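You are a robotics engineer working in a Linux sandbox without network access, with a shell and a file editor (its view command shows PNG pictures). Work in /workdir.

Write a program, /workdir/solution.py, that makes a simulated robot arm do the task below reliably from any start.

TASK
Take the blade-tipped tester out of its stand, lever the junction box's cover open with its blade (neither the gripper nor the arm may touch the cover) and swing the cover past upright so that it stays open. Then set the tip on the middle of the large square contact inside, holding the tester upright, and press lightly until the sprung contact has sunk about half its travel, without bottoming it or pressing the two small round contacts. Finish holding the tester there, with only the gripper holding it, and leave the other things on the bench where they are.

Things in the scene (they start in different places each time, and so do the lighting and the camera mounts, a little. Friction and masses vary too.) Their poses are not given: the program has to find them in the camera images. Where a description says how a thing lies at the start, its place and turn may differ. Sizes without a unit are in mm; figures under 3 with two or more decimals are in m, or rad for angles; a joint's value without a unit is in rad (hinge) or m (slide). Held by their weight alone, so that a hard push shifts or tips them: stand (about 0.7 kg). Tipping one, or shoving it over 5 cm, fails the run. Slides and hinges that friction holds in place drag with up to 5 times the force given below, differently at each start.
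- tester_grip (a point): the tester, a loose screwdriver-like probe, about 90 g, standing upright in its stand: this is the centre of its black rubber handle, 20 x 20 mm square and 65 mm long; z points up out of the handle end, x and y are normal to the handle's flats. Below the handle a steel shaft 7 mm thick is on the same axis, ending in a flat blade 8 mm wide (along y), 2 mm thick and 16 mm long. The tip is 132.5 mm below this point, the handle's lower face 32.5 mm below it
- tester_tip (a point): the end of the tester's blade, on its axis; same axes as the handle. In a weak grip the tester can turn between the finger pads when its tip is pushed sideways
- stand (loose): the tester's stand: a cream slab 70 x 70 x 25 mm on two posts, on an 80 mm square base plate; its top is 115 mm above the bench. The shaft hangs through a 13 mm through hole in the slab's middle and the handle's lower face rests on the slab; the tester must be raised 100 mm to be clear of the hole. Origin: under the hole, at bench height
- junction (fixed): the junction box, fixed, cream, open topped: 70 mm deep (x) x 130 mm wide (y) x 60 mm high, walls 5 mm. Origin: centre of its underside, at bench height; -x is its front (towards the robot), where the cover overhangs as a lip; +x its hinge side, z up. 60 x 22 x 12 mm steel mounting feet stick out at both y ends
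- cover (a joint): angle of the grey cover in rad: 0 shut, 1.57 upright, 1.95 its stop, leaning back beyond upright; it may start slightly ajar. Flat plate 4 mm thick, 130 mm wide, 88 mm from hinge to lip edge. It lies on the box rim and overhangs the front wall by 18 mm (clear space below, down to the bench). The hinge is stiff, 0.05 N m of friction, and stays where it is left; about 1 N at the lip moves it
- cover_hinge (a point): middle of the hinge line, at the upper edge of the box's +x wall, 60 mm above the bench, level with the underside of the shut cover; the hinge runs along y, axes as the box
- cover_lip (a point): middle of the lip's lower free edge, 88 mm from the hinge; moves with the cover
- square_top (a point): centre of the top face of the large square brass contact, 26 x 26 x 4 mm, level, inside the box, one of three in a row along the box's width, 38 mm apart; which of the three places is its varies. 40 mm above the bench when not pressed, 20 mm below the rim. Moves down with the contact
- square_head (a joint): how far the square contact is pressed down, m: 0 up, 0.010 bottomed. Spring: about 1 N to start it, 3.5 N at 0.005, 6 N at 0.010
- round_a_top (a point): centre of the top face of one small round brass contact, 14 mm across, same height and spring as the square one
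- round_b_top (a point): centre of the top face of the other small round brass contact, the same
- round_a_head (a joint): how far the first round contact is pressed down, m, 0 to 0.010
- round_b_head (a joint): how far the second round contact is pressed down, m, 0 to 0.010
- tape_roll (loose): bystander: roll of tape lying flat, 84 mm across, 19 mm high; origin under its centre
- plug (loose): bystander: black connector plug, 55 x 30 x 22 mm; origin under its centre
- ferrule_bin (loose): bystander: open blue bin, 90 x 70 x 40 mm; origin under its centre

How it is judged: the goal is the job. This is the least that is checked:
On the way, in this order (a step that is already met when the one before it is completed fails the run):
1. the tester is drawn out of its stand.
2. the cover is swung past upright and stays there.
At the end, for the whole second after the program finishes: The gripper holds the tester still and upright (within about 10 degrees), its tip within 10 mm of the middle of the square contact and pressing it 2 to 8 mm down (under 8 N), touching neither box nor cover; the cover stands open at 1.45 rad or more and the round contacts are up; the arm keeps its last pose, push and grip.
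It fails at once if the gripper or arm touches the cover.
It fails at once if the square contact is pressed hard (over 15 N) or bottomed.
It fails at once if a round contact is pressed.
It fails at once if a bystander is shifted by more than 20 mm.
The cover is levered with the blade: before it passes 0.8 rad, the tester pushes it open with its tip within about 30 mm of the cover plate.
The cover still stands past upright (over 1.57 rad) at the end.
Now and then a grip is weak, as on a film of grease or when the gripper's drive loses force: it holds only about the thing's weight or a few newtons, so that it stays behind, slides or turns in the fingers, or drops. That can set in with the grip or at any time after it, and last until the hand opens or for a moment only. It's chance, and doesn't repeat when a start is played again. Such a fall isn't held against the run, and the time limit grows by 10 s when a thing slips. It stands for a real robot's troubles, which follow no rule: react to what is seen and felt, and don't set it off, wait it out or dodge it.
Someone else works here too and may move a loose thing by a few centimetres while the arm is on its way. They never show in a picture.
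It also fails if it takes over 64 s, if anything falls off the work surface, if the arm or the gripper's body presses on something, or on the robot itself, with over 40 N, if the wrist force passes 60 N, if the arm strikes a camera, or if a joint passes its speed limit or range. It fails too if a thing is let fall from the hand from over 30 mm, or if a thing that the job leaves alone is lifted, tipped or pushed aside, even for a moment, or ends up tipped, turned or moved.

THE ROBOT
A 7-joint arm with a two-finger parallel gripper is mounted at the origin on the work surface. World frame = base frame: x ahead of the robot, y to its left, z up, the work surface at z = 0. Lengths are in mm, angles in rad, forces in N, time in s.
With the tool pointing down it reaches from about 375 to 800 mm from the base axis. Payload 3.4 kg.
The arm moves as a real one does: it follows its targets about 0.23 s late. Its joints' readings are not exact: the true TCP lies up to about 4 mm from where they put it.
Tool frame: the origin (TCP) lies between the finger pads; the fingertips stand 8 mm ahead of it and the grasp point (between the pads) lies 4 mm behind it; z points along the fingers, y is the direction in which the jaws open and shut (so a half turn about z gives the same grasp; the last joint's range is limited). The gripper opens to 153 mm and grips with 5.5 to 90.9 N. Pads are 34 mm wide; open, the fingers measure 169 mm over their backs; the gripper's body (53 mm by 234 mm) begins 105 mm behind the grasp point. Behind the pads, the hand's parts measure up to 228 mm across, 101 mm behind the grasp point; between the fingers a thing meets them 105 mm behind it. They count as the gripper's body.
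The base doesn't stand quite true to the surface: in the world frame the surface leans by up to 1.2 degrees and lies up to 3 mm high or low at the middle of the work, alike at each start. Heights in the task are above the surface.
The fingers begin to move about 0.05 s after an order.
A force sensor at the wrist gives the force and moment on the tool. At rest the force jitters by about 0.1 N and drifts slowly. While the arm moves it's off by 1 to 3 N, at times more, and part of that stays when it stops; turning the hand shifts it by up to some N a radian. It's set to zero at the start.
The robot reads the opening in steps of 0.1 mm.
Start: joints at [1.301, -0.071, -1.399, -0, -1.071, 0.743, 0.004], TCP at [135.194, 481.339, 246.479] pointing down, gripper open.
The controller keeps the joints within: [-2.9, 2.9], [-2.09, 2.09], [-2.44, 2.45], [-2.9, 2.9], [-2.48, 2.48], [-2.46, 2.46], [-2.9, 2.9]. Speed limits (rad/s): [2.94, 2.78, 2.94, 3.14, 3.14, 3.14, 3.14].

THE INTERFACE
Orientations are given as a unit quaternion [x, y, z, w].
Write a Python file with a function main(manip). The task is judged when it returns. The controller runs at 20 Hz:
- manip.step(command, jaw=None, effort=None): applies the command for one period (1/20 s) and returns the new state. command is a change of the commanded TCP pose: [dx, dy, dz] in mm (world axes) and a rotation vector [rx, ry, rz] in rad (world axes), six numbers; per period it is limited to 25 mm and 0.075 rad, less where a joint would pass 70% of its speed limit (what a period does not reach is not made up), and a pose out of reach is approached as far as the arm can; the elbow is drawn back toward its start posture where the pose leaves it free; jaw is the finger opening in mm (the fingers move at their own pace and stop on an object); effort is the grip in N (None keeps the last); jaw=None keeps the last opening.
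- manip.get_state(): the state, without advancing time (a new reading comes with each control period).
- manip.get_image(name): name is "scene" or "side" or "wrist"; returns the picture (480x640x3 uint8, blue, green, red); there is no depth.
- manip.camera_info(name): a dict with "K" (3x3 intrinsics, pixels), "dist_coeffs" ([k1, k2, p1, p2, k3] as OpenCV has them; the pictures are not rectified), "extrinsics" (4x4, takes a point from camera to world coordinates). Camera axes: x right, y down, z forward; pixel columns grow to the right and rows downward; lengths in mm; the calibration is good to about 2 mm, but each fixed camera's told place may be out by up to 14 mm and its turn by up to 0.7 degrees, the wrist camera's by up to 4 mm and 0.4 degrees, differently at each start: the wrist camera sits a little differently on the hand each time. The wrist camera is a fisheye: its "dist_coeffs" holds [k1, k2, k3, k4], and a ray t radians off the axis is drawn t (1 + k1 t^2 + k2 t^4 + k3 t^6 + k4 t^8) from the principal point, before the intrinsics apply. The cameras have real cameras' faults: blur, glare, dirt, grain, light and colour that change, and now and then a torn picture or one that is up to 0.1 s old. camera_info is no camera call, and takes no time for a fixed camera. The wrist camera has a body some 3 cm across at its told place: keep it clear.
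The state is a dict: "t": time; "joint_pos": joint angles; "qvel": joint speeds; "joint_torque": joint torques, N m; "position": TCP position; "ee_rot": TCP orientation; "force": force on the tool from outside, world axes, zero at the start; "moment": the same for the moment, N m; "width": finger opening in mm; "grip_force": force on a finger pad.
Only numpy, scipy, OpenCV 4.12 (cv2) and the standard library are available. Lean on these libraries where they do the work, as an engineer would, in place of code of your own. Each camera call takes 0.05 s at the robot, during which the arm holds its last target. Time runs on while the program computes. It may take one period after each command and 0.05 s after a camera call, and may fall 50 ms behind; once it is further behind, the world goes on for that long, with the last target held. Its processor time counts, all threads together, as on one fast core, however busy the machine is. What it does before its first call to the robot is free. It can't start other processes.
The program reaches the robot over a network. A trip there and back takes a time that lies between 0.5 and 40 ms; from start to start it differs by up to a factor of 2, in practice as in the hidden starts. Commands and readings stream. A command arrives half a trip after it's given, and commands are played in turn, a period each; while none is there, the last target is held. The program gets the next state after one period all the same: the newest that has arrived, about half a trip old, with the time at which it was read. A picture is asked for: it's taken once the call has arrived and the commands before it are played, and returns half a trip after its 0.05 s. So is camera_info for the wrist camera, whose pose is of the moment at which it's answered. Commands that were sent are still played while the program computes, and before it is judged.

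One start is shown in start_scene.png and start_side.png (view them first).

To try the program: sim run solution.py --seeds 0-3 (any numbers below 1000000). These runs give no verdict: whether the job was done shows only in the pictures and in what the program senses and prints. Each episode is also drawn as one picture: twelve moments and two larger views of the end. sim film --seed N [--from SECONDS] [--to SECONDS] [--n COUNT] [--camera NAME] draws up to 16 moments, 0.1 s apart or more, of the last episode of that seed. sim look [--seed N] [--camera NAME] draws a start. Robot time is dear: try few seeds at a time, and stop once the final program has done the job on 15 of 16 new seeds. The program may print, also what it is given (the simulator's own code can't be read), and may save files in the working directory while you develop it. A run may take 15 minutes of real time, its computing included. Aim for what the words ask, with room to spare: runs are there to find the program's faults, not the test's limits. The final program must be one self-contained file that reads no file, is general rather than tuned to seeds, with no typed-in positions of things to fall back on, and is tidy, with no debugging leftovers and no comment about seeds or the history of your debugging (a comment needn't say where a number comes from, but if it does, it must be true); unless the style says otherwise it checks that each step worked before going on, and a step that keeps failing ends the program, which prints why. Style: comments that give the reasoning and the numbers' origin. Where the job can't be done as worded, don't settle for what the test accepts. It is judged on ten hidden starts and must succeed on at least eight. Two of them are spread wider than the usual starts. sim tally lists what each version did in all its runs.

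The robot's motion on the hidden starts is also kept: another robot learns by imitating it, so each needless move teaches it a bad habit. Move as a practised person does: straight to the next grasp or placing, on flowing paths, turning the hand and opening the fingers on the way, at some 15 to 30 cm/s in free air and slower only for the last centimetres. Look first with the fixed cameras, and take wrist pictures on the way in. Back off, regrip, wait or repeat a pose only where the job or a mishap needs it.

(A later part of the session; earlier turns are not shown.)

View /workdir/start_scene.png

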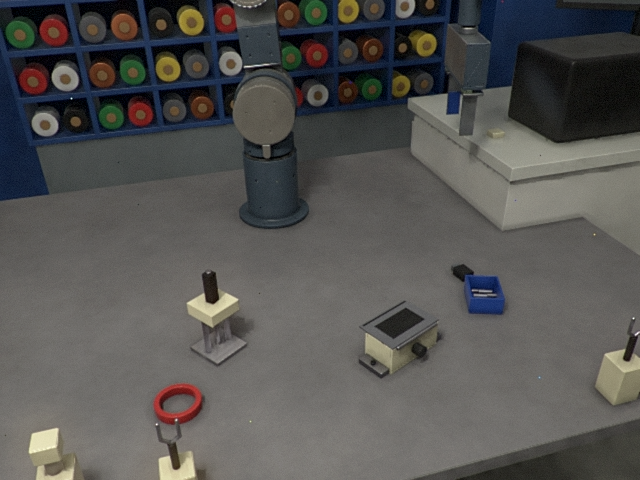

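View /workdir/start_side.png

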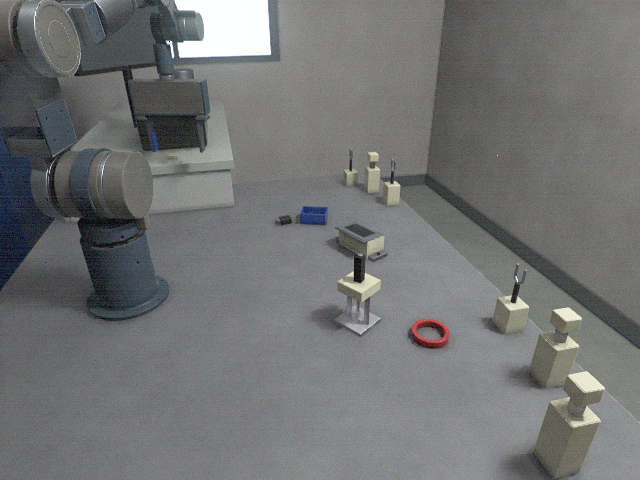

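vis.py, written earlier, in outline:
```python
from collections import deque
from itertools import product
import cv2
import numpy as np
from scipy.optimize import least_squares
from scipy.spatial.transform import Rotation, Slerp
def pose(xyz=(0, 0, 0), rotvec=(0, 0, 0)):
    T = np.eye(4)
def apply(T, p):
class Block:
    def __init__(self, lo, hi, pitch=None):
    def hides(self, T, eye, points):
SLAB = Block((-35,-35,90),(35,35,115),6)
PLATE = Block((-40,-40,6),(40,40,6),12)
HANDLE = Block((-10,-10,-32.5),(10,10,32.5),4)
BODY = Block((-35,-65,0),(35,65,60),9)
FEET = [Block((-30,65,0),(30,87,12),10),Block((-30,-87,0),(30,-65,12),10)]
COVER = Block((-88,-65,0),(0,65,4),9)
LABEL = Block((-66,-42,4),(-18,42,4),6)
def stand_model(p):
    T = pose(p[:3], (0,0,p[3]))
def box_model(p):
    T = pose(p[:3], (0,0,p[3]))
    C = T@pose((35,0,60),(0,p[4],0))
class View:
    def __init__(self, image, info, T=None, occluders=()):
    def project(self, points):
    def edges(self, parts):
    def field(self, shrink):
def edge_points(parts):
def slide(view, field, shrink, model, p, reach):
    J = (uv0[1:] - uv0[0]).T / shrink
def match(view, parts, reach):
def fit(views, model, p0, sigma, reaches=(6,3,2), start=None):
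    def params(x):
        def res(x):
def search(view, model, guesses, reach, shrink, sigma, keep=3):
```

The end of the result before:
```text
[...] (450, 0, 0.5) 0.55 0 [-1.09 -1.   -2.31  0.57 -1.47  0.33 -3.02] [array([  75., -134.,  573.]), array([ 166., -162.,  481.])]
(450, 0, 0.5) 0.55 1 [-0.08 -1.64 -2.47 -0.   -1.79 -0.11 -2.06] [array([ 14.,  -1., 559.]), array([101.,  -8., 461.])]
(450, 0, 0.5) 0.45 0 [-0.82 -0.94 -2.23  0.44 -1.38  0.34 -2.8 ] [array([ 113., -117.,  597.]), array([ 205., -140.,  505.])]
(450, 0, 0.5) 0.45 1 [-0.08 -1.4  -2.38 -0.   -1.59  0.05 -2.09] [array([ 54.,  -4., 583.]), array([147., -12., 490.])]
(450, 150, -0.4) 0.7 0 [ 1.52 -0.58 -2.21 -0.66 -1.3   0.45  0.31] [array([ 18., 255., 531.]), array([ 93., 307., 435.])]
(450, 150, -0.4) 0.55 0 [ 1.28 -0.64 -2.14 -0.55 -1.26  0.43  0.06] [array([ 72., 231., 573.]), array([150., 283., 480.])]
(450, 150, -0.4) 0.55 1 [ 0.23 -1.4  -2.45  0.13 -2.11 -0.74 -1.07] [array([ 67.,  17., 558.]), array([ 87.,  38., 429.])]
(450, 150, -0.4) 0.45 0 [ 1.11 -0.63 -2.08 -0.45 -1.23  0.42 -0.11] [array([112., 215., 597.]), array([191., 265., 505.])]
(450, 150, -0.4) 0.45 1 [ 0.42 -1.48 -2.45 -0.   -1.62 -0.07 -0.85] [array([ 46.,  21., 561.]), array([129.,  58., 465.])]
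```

```bash
cd /workdir; cat > part1.py <<'E'
"""Take the tester from its stand, lever the junction box open, press the square contact.

Seeing: each thing is a wire model whose edges are fitted to the pictures. The fixed
cameras place things to about 2 cm. The wrist camera then measures both the held tester
and what it is to touch, so the errors of its mount and of the joints largely cancel.

Gripping: the pads take the flats that are parallel to the blade. The cover then pushes
the handle against a pad, where on the other flats only friction would stop it turning.

Units are mm, rad, N and s. Sizes are the task's unless a comment says otherwise.
"""
from collections import deque
from itertools import product

import cv2
import numpy as np
from numpy.linalg import inv, norm
from scipy.optimize import least_squares
from scipy.spatial.transform import Rotation

cv2.setNumThreads(1)  # the time of all threads is charged, so more of them gain nothing


# ------------------------------------------------------------------------- geometry

def pose(xyz=(0, 0, 0), rotvec=(0, 0, 0)):
    T = np.eye(4)
    T[:3, :3] = cv2.Rodrigues(np.array(rotvec, float))[0]
    T[:3, 3] = xyz
    return T


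def upright(p):
    """Frame of an upright thing whose parameters begin with x, y, z, yaw."""
    return pose(p[:3], (0, 0, p[3]))


def apply(T, points):
    return np.asarray(points, float) @ T[:3, :3].T + T[:3, 3]


def turn_between(A, B):
    """Rotation vector, in world axes, from pose A to pose B."""
    return Rotation.from_matrix(B[:3, :3] @ A[:3, :3].T).as_rotvec()


def blend(A, B, share):
    T = pose(rotvec=turn_between(A, B) * share) @ A
    T[:3, 3] = A[:3, 3] + (B[:3, 3] - A[:3, 3]) * share
    return T


# ---------------------------------------------------------------------- wire models

class Block:
    """A cuboid or rectangle with a sample every `pitch` mm of edge (None: no samples)."""

    def __init__(self, lo, hi, pitch=None, solid=True):
        self.lo, self.hi = np.array(lo, float), np.array(hi, float)
        size = self.hi - self.lo
        self.solid = solid and size.min() > 0
        points, dirs = [], []
        for axis in range(3):
            count = int(size[axis] / pitch) if pitch else 0
            b, c = (axis + 1) % 3, (axis + 2) % 3
            for u, v, i in product({lo[b], hi[b]}, {lo[c], hi[c]}, range(count)):
                along = lo[axis] + size[axis] * (i + 0.5) / count
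                points.append(np.roll([along, u, v], axis))
                dirs.append(np.eye(3)[axis])
        self.points, self.dirs = np.reshape(points, (-1, 3)), np.reshape(dirs, (-1, 3))

    def hides(self, T, eye, points):
        """Which sight lines from `points` to `eye` pass through this block, placed at T."""
        back = inv(T)
        p = apply(back, points)
        ray = apply(back, eye) - p
        ray = ray / norm(ray, axis=1, keepdims=True) + 1e-9
        a, b = (self.lo - p) / ray, (self.hi - p) / ray
        enter, leave = np.minimum(a, b).max(1), np.maximum(a, b).min(1)
        return leave > np.maximum(enter, 0) + 0.3  # grazing its own edge does not count


class Ring:
    """Samples on a level circle."""
    solid = False

    def __init__(self, centre, radius, count):
        t = np.linspace(0, 2 * np.pi, count, endpoint=False)
        self.points = np.add(centre, radius * np.c_[np.cos(t), np.sin(t), 0 * t])
        self.dirs = np.c_[-np.sin(t), np.cos(t), 0 * t]


TIP_BELOW_GRIP = 132.5
SLAB_TOP = 115.0
GRIP_HEIGHT = SLAB_TOP + 32.5
HINGE = np.array([35.0, 0.0, 60.0])
COVER_LENGTH = 88.0
CONTACTS = [np.array([-5.0, y, 40.0]) for y in (-38, 0, 38)]  # x measured in wrist pictures

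# The cap, posts, label and the plate's thickness were measured in pictures.
HANDLE = Block((-10, -10, -32.5), (10, 10, 32.5), 4)
CAP = Ring((0, 0, 33.5), 6.5, 16)
SHAFT = Block((-3.5, 0, -116.5), (3.5, 0, -32.5), 8)  # its outline as the wrist sees it
SLAB = Block((-35, -35, 90), (35, 35, SLAB_TOP), 6)
HOLE = Ring((0, 0, SLAB_TOP), 6.5, 12)
PLATE = Block((-40, -40, 8), (40, 40, 8), 12)
POSTS = [Block((0, y - 6, 15), (0, y + 6, 90), 5) for y in (-26, 26)]
BOX = Block((-35, -65, 0), (35, 65, 60), 9, solid=False)
RIM = Block((-30, -60, 60), (30, 60, 60), 9)
WALLS = [Block((x, -65, 0), (x + 5, 65, 60)) for x in (-35, 30)] + \
        [Block((-35, y, 0), (35, y + 5, 60)) for y in (-65, 60)]
FEET = [Block((-30, y, 0), (30, y + 22, 12), 7) for y in (-87, 65)]
COVER = Block((-COVER_LENGTH, -65, 0), (0, 65, 4), 9)
LABEL = Block((-66, -44, 4.3), (-18, 44, 4.3), 6)
SQUARE = Block((-13, -13, 0), (13, 13, 0), 3)
ROUND = Ring((0, 0, 0), 7, 12)


def tester_parts(T):
    return [(HANDLE, T), (CAP, T)]


def seat_frame(p):
    """The handle in the hand. p: x, y, z and its swing about the jaws' axis."""
    return pose(p[:3], (p[3], 0, 0))


def seat_model(p):
    return tester_parts(seat_frame(p)) + [(SHAFT, seat_frame(p))]


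def standing_grip(p):
    """The handle in the stand. p: the stand's x, y, z, yaw and the handle's play in x, y, yaw."""
    return upright(p) @ pose((p[4], p[5], GRIP_HEIGHT), (0, 0, p[6]))


def stand_model(p):
    return [(SLAB, upright(p)), (PLATE, upright(p))] + tester_parts(standing_grip(p))


def empty_stand_model(p):
    return [(shape, upright(p)) for shape in (SLAB, PLATE, HOLE)]


def box_model(p, square=None):
    """p: x, y, z, yaw, cover angle. `square` is the square contact's place, once known."""
    T = upright(p)
    cover = T @ pose(HINGE, (0, p[4], 0))
    parts = [(shape, T) for shape in (BOX, RIM, *WALLS, *FEET)] + [(COVER, cover), (LABEL, cover)]
    if square is not None:
        parts += [(SQUARE if i == square else ROUND, T @ pose(c)) for i, c in enumerate(CONTACTS)]
    return parts


def edge_points(parts):
    return np.vstack([apply(T, shape.points) for shape, T in parts])


# --------------------------------------------------------------------------- seeing

class View:
    """One picture, its camera's pose T, and the known things that block the view."""

    def __init__(self, image, info, T, blockers=()):
        self.K, self.dist = np.array(info["K"], float), np.array(info["dist_coeffs"], float)
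        self.eye, self.back = T[:3, 3], inv(T)
        self.blockers = list(blockers)
        # The square root evens out the grain between dark and bright parts.
        self.smooth = cv2.GaussianBlur(cv2.sqrt(image.astype(np.float32) + 16), (0, 0), 0.9)
        # Most of a picture is bare bench, so its median slope measures the grain.
        slope = norm(self.smooth[1::8, 1::8] - self.smooth[::8, ::8], axis=2)
        self.faint = 0.05 + 2 * np.median(slope)

    def project(self, points):
        p = apply(self.back, points)
        xy = p[:, :2] / np.maximum(p[:, 2:], 1.0)
        r = norm(xy, axis=1, keepdims=True) + 1e-9
        if len(self.dist) == 4:  # fisheye
            t = np.arctan(r)
            xy = xy * t / r * np.polyval([*self.dist[::-1], 1], t * t)
        else:
            xy = xy * np.polyval([*self.dist[[4, 1, 0]], 1], r * r)
        return xy * self.K.diagonal()[:2] + self.K[:2, 2]

    def edges(self, parts):
        """The model's visible samples: their indices, pixels and normals in the picture."""
        points = edge_points(parts)
        dirs = np.vstack([shape.dirs @ T[:3, :3].T for shape, T in parts])
        uv = self.project(points)
        along = self.project(points + dirs) - uv
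        along /= norm(along, axis=1, keepdims=True) + 1e-9
        seen = ((uv > 4) & (uv < np.array(self.smooth.shape[1::-1]) - 5)).all(1)
        for shape, T in parts + self.blockers:
            if shape.solid:
                seen &= ~shape.hides(T, self.eye, points)
        return np.flatnonzero(seen), uv[seen], along[seen][:, ::-1] * (1, -1)

    def match(self, parts, reach):
        """Look up to `reach` pixels along each sample's normal for an edge.

        Returns what `edges` does, then each edge's offset, trust (0 to 1) and contrast.
        """
        index, uv, normal = self.edges(parts)
        if not len(index):
            return index, uv, normal, *np.zeros((3, 0))
        steps = np.arange(-reach - 2.5, reach + 2.6, 0.5)
        profile = 0
        for side in (-1.5, 0, 1.5):  # averaging along the edge quiets the grain
            middle = uv + side * normal[:, ::-1] * (1, -1)
            grid = (middle[:, None] + steps[:, None] * normal[:, None]).astype(np.float32)
            profile += cv2.remap(self.smooth, grid, None, cv2.INTER_CUBIC,
                                 borderMode=cv2.BORDER_REPLICATE) / 3
        slope = norm(np.gradient(profile, 0.5, axis=1), axis=2)
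        peak = (slope >= np.roll(slope, 1, 1)) & (slope >= np.roll(slope, -1, 1))
        trust = peak * slope ** 2 / (slope ** 2 + self.faint ** 2)
        merit = trust * slope ** 0.3 * np.exp(-(steps / reach) ** 2)
        row, k = np.arange(len(index)), merit[:, 5:-5].argmax(1) + 5
        a, b, c = (slope[row, k + d] for d in (-1, 0, 1))
        offset = steps[k] + 0.25 * np.clip((c - a) / (2 * b - a - c + 1e-9), -1, 1)
        before, after = (profile[row, k + d].sum(1) for d in (-4, 4))
        return index, uv, normal, offset, trust[row, k], (after - before) / (after + before)

    def support(self, parts):
        """The share of the model's visible edges that the picture shows in their place."""
        _, _, _, offset, trust, _ = self.match(parts, 3)
        return (trust * np.exp(-(offset / 1.5) ** 4)).sum() / max(len(trust), 20)

    def edge_field(self, shrink):
        """Edge directions as (cos 2a, sin 2a): blind to which side is the brighter."""
        small = cv2.resize(self.smooth, None, fx=1 / shrink, fy=1 / shrink,
                           interpolation=cv2.INTER_AREA)
        gx, gy = (cv2.Sobel(small, -1, *d, scale=1 / 8) for d in ((1, 0), (0, 1)))
        mean = np.full((1, 3), 1 / 3)
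        c, s = cv2.transform(gx * gx - gy * gy, mean), cv2.transform(2 * gx * gy, mean)
        size = cv2.magnitude(c, s)
        size += 8 * np.median(size[::4, ::4]) + 1e-3
        return cv2.GaussianBlur(cv2.merge([c / size, s / size]), (0, 0), 0.8)


def fit(view, model, prior, sigma, start=None, reaches=(5, 3, 2)):
    """Refine a model's parameters, each held to `prior` within its `sigma` (0: fixed).

    Glare and blur make bright areas swell, which would read as a change of distance. Two
    more unknowns take that up: a shift of all edges towards their dark side, and one that
    grows with their contrast. Returns the parameters and their support.
    """
    prior, sigma = np.array(prior, float), np.array(sigma, float)
    free = sigma > 0

    def params(x):
        p = prior.copy()
        p[free] += x[2:] * sigma[free]
        return p

    def residuals(x, reach, index, uv, normal, offset, trust, contrast):
        moved = ((view.project(edge_points(model(params(x)))[index]) - uv) * normal).sum(1)
        miss = moved - offset - 0.7 * x[0] * np.tanh(contrast / 0.01) - x[1] * contrast
        return np.r_[x, trust * miss / np.sqrt(1 + (3 * miss / reach) ** 2) ** 0.8]

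    x = np.zeros(2 + free.sum())
    if start is not None:
        x[2:] = (start - prior)[free] / sigma[free]
    for reach in reaches:
        found = view.match(model(params(x)), reach)
        x = least_squares(residuals, x, args=(reach, *found), method="lm", ftol=3e-3,
                          x_scale=1.0).x
    return params(x), view.support(model(params(x)))


def slide(view, field, model, p, reach):
    """Shift a model by up to about `reach` mm over the bench to where its edges match best."""
    p = np.array(p, float)
    parts = model(p)
    _, uv, n = view.edges(parts)
    if len(uv) < 20:
        return -1.0, p
    shrink = view.smooth.shape[0] / field.shape[0]
    probe = view.project(edge_points(parts).mean(0) + [(0, 0, 0), (1, 0, 0), (0, 1, 0)])
    px_per_mm = (probe[1:] - probe[0]).T / shrink
    pad = np.ceil(np.abs(px_per_mm).sum(1) * reach).astype(int)
    px = np.rint((uv + 0.5) / shrink - 0.5).astype(int)
    corner, size = px.min(0), np.ptp(px, axis=0) + 1
    template = np.zeros((size[1], size[0], 2), np.float32)
    np.add.at(template, tuple((px - corner).T[::-1]),
              np.c_[n[:, 0] ** 2 - n[:, 1] ** 2, 2 * n[:, 0] * n[:, 1]])
    window = cv2.warpAffine(field, np.c_[np.eye(2), pad - corner], tuple(size + 2 * pad),
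                            flags=cv2.INTER_NEAREST)
    _, best, _, at = cv2.minMaxLoc(cv2.matchTemplate(window, template, cv2.TM_CCORR))
    p[:2] += np.linalg.solve(px_per_mm, at - pad)
    return best / len(uv), p


def search(view, model, guesses, reach, sigma, keep=1, shrink=2):
    """Slide every guess, refine the `keep` most promising, return the best supported."""
    field = view.edge_field(shrink)
    for span, count in ((reach, 2 * keep), (12, keep)):  # again, in the corrected perspective
        scored = sorted((slide(view, field, model, p, span) for p in guesses), key=lambda s: -s[0])
        guesses = [p for _, p in scored[:count]]
    return max((fit(view, model, p, sigma) for p in guesses), key=lambda f: f[1])

E
cat > t3.py <<'E'
from part1 import *
import part1 as P, pickle, time
from vis import draw
np.set_printoptions(precision=2,suppress=True,linewidth=200)
D=np.eye(4); D[:3,:3]=[[0,-1,0],[-1,0,0],[0,0,-1]]
def tcp(s): return pose(s['position'],Rotation.from_quat(s['ee_rot']).as_rotvec())@D
def blk(s):
    H=tcp(s);w=s['width']/2
    B=[Block((w,-17,-8),(w+12,17,110)),Block((-w-12,-17,-8),(-w,17,110)),Block((-117,-23,109),(117,23,170))]
    return [(b,H) for b in B]+([(Block((-11,-12,-32),(11,12,45)),H)] if w<12 else [])
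def S(x,y,z=1): return np.diag([x,y,z,1.])
def sm(p):
    T=upright(p);G=standing_grip(p)
    return [(SLAB,T),(PLATE,T@pose((0,0,p[7]))),(HANDLE,G),(CAP,G@pose((0,0,p[8]))@S(1+p[9]/6.5,1+p[9]/6.5))]
def bm(p):
    q=box_model(p); C=q[-1][1]
    return q[:-2]+[(COVER,C@S(1,1+p[8]/65)),(LABEL,C@pose((p[5]-42,0,0))@S(1+p[6]/24,1+p[7]/44)@pose((42,0,0)))]
rows=[]
for sd,s0,b0,sq in((0,[474.37,-257.,-7,-0.51,0,0,0],[655.03,-37.55,-3,-0.46,0.05],2),(1,[521.23,-270.99,-7,0.16,0,0,0],[605.3,80.43,-3,0.44,0.01],1)):
    o=pickle.load(open('d/r%d.pk'%sd,'rb')); I=o['info']['wrist']; mount=inv(tcp(o['imgs'][0][1]))@I['extrinsics']
    IM=[im for n,a,b,im in o['imgs'] if n=='wrist'];H=[tcp(b) for n,a,b,im in o['imgs'] if n=='wrist']
    V=[View(im,I,tcp(b)@mount,blk(b)) for n,a,b,im in o['imgs'] if n=='wrist']
    def om(p):
        q=box_model(p,sq); return q[:-3]+[(s,T@pose((p[5],0,0))) for s,T in q[-3:]]
    r=[]
    ss=[9,9,6,.1,1,1,.05];sb=[9,9,6,.1,.1]
    for k,m,p,sg,dr in((2,stand_model,s0,ss,0),(3,stand_model,s0,ss,1),(2,sm,s0+[0]*3,ss+[5,2,2],0),(3,sm,s0+[0]*3,ss+[5,2,2],0),
        (6,box_model,b0,sb,0),(7,box_model,b0,sb,1),(8,box_model,b0,sb,0),(6,bm,b0+[0]*4,sb+[3]*4,0),(7,bm,b0+[0]*4,sb+[3]*4,0),(8,bm,b0+[0]*4,sb+[3]*4,0),
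        (10,om,b0[:4]+[1.75,0],sb+[3],1),(11,om,b0[:4]+[1.75,0],sb+[3],0)):
        t=time.time();p,q=fit(V[k],m,p,sg); print(k,m.__name__,p,'%.2f %.3f'%(q,time.time()-t))
        if k==3 and dr: seat=np.r_[(inv(H[3])@standing_grip(p))[:3,3],0]
        if dr: im=cv2.resize(IM[k],None,fx=3,fy=3,interpolation=cv2.INTER_CUBIC); draw(V[k],m(p),im,3,(0,0,255)); r.append(im[360:1080,720:1220])
    print('seat',seat)
    for k in range(4,12):
        v=View(IM[k],I,mount); p,q=fit(v,seat_model,seat,[3,1,5,.02]); print('  ',p,round(q,2))
    im=cv2.resize(IM[k],None,fx=3,fy=3,interpolation=cv2.INTER_CUBIC); draw(v,seat_model(p),im,3,(0,0,255)); r.append(im[360:1080,720:1220])
    rows.append(np.hstack(r))
cv2.imwrite('a.png',np.vstack(rows))
E
python3 t3.py
```

View /workdir/a.png

```text
2 stand_model [ 473.55 -255.45   -9.46   -0.52    1.1    -0.54    0.  ] 0.66 0.040
3 stand_model [ 474.46 -255.3    -9.05   -0.52    0.95   -0.85   -0.02] 0.63 0.057
2 sm [ 473.64 -255.29   -8.98   -0.52    1.11   -0.67    0.     -0.72    2.51   -0.74] 0.68 0.050
3 sm [ 474.52 -255.22   -8.93   -0.51    1.     -0.86   -0.02   -1.22    3.12   -0.7 ] 0.70 0.048
6 box_model [657.62 -39.18  -0.88  -0.43   0.03] 0.76 0.041
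7 box_model [658.94 -39.37  -2.31  -0.44   0.04] 0.79 0.046
8 box_model [658.15 -38.91  -1.06  -0.44   0.04] 0.76 0.048
6 bm [656.42 -38.56   0.62  -0.44  -0.     1.14  -0.73   1.04  -0.31] 0.74 0.064
7 bm [657.95 -38.54  -0.94  -0.44  -0.02   2.7   -1.42   0.46  -0.71] 0.74 0.073
8 bm [649.69 -34.66   6.02  -0.44   0.03   1.44  -1.04   1.66  -0.31] 0.71 0.063
10 om [656.14 -37.33  -7.16  -0.44   1.72   1.09] 0.67 0.060
11 om [656.69 -37.44  -8.44  -0.44   1.73   1.03] 0.71 0.058
seat [-0.46  0.61  5.42  0.  ]
   [-0.61  1.49 10.45 -0.02] 0.29
   [-0.63  1.37  9.53 -0.01] 0.37
   [-0.81  1.24  7.94 -0.01] 0.5
   [-0.86  1.24  8.09 -0.02] 0.46
   [-0.81  1.26  8.16 -0.01] 0.45
   [-0.73  1.64  9.13 -0.02] 0.42
   [1.23 0.13 4.08 0.01] 0.75
   [-0.17  1.52  8.8  -0.01] 0.73
2 stand_model [ 520.9  -271.2   -11.43    0.16    0.08   -1.08    0.  ] 0.81 0.032
3 stand_model [ 521.37 -270.94  -10.75    0.16   -0.15   -0.89    0.01] 0.74 0.034
2 sm [ 520.89 -271.19  -11.26    0.16   -0.02   -1.23   -0.01   -0.72    2.18   -0.76] 0.84 0.041
3 sm [ 521.36 -270.94  -10.71    0.16   -0.16   -0.96    0.01    0.11    3.63   -0.67] 0.83 0.047
6 box_model [607.7   82.35  -3.96   0.45  -0.02] 0.76 0.034
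7 box_model [607.81  82.27  -3.34   0.45  -0.02] 0.71 0.035
8 box_model [609.26  81.79  -4.05   0.44  -0.02] 0.72 0.035
6 bm [605.57  81.77  -0.27   0.43  -0.02  -1.72   0.41   0.56  -0.68] 0.74 0.053
7 bm [607.04  82.3   -1.94   0.44  -0.02  -1.71   0.49   0.44  -0.55] 0.69 0.051
8 bm [607.96  81.93  -1.73   0.43  -0.03  -1.54   0.57   0.6   -0.29] 0.70 0.054
10 om [606.44  78.81  -2.94   0.44   1.73   0.46] 0.81 0.054
11 om [606.49  78.63  -7.8    0.44   1.74   0.89] 0.84 0.047
seat [-0.38 -0.65  0.43  0.  ]
   [-2.61 -0.88  1.95 -0.01] 0.66
   [-1.76  0.02  2.8  -0.03] 0.66
   [-1.34 -0.03  6.   -0.02] 0.43
   [-1.37  0.02  6.24 -0.02] 0.46
   [-1.4   0.01  5.88 -0.01] 0.48
   [-1.68 -0.43  4.25 -0.01] 0.59
   [-1.88 -0.1   5.61 -0.  ] 0.52
   [-2.35 -0.16  2.39 -0.02] 0.6
```

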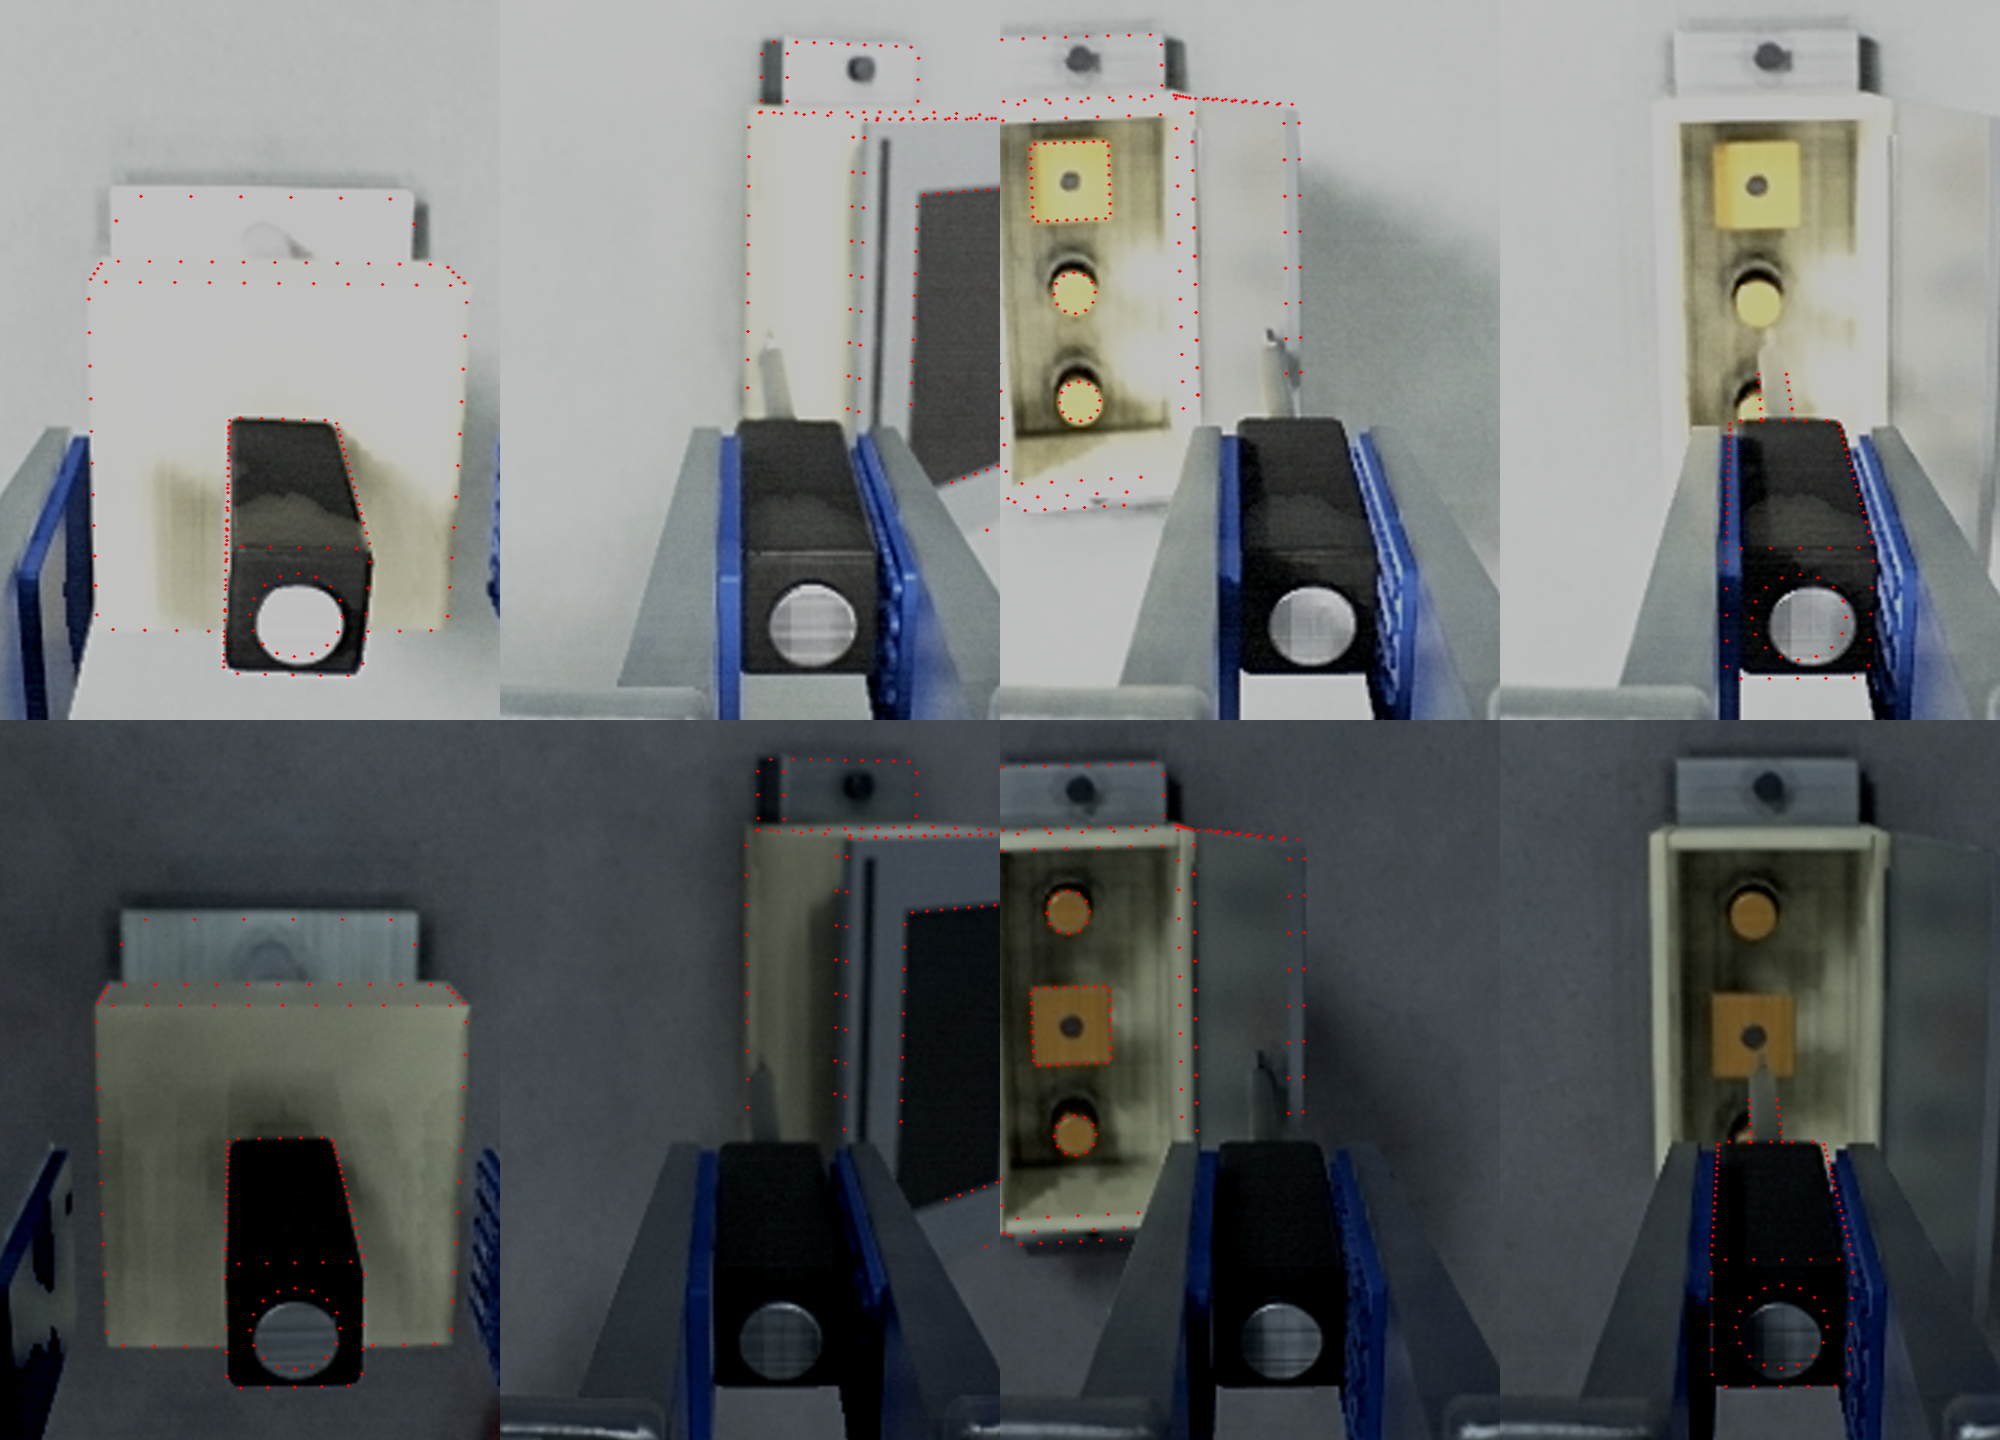

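```bash
cd /workdir; python3 - <<'E'
s=open('part1.py').read()
s=s.replace("CAP = Ring((0, 0, 33.5), 6.5, 16)","HANDLE_ENDS = [Block((-8, y, z), (8, y, z), 2) for y, z in ((10, -32.5), (-10, 32.5))]\nHANDLE_BULK = Block(HANDLE.lo, HANDLE.hi)\nCAP = Ring((0, 0, 36.5), 5.7, 24)")
s=s.replace("[-5.0, y, 40.0]","[-4.0, y, 40.0]")
s=s.replace('''    return tester_parts(seat_frame(p)) + [(SHAFT, seat_frame(p))]''','''    """The held tester, less the handle's long edges, which merge with those of the pads."""
    return [(shape, seat_frame(p)) for shape in (CAP, *HANDLE_ENDS, SHAFT, HANDLE_BULK)]''')
a=s.index("    def residuals(x, reach");b=s.index("    return params(x), view.support")
s=s[:a]+'''    def residuals(x, design, wanted, trust, reach):
        miss = design @ x - wanted  # px; far misses are stray edges, and count for little
        return np.r_[x, 1.5 * trust * miss / (1 + (3 * miss / reach) ** 2) ** 0.4]

    x = np.zeros(2 + free.sum())
    if start is not None:
        x[2:] = (start - prior)[free] / sigma[free]
    for reach in reaches:
        index, uv, normal, offset, trust, contrast = view.match(model(params(x)), reach)
        columns = [-0.7 * np.tanh(contrast / 0.01), -contrast]
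        for nudge in 0.01 * np.eye(len(x))[2:]:  # over a few pixels the projection is linear
            moved = view.project(edge_points(model(params(x + nudge)))[index]) - uv
            columns.append((moved * normal).sum(1) / 0.01)
        design = np.column_stack(columns)
        x = least_squares(residuals, x, args=(design, design @ x + offset, trust, reach),
                          method="lm", ftol=1e-3, x_scale=1.0).x
'''+s[b:]
open('part1.py','w').write(s)
s=open('t3.py').read()
a=s.index("    for k,m,p,sg,dr in");b=s.index("        t=time.time()")
s=s[:a]+'''    def L(m):
        def f(p):
            C=pose(p[:3]); A=C@pose(rotvec=(p[-2]/100,p[-1]/100,0))@inv(C)
            return [(s,A@T) for s,T in m(p)]
        return f
    ss=[9,9,6,.1,.3,.3,.05]
    for k,m,p,sg,dr in [(k,L(sm),s0+[0]*5,ss+[2,2,2,2,2],k==3) for k in(2,3)]+[(k,L(bm),b0+[0]*6,sb+[3]*4+[2,2],0) for k in (6,7,8)]+[(k,L(om),b0[:4]+[1.75,0,0,0],sb+[3,2,2],0) for k in(10,11)]:
'''+s[b:]
s=s.replace("seat=np.r_[(inv(H[3])@standing_grip(p))[:3,3],0]","G=inv(H[3])@m(p)[2][1]; seat=np.r_[G[:3,3],G[2,1]]")
open('t3.py','w').write(s)
E
python3 t3.py
```

```text
2 f [ 473.3  -253.02   -9.1    -0.52    0.28    0.09   -0.01   -0.62    0.17   -0.07    1.92    0.39] 0.66 0.020
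3 f [ 474.23 -252.97   -9.3    -0.52    0.28   -0.01   -0.03   -1.19   -0.38    0.05    2.13    0.24] 0.68 0.019
6 f [656.4  -37.8    0.5   -0.43   0.     1.13  -1.05   1.15  -0.25   1.41  -0.66] 0.78 0.034
7 f [658.82 -38.14  -1.7   -0.42  -0.02   2.82  -1.54   0.85  -0.07   1.74  -0.99] 0.78 0.035
8 f [650.29 -34.29   5.31  -0.43   0.02   1.49  -1.31   2.07   0.21   2.17   0.13] 0.75 0.033
10 f [656.89 -37.43  -6.8   -0.44   1.74  -0.05  -0.17  -1.46] 0.68 0.034
11 f [657.57 -37.54  -8.76  -0.44   1.74  -0.09  -0.03  -1.51] 0.73 0.036
seat [-0.62  0.8   5.13  0.02]
   [1.6  0.73 5.85 0.01] 0.69
   [1.58 1.02 6.48 0.01] 0.81
   [1.67 1.35 7.18 0.  ] 0.89
   [ 0.35  1.03  6.46 -0.  ] 0.72
   [ 0.6   0.97  6.16 -0.  ] 0.74
   [1.71 1.35 6.98 0.01] 0.91
   [1.61 1.18 6.59 0.01] 0.9
   [1.64 0.91 6.09 0.01] 0.75
2 f [ 521.08 -269.47  -12.74    0.16    0.19   -0.07   -0.01   -0.51   -0.34   -0.      1.86   -0.15] 0.87 0.029
3 f [ 521.37 -269.08  -11.37    0.16    0.     -0.12    0.02   -0.95   -0.01    0.14    1.85    0.05] 0.84 0.029
6 f [604.49  81.73   0.75   0.44  -0.02  -1.8   -0.03   1.23   0.05   1.6    0.26] 0.78 0.033
7 f [606.71  82.64  -2.06   0.44  -0.03  -1.52   0.15   0.54  -0.27   0.82   0.99] 0.73 0.031
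8 f [606.64  81.95  -0.84   0.44  -0.03  -1.57   0.06   1.04   0.05   1.44   0.62] 0.77 0.034
10 f [607.39  79.27  -3.05   0.44   1.75  -0.81   0.93  -1.72] 0.83 0.033
11 f [607.78  79.13  -7.79   0.44   1.77  -0.46   0.89  -2.35] 0.86 0.031
seat [-0.3  -0.75 -0.22  0.02]
   [-2.58 -1.27  1.01  0.01] 0.77
   [-2.53 -1.6  -1.11  0.01] 0.91
   [-2.45 -1.26 -0.11  0.  ] 0.92
   [-2.5  -1.36 -0.3   0.  ] 0.92
   [-2.49 -1.38 -0.45  0.  ] 0.9
   [-2.31 -1.46 -0.51  0.  ] 0.89
   [-0.71 -1.64 -1.28 -0.01] 0.6
   [-2.47 -1.82 -1.52  0.01] 0.92
```

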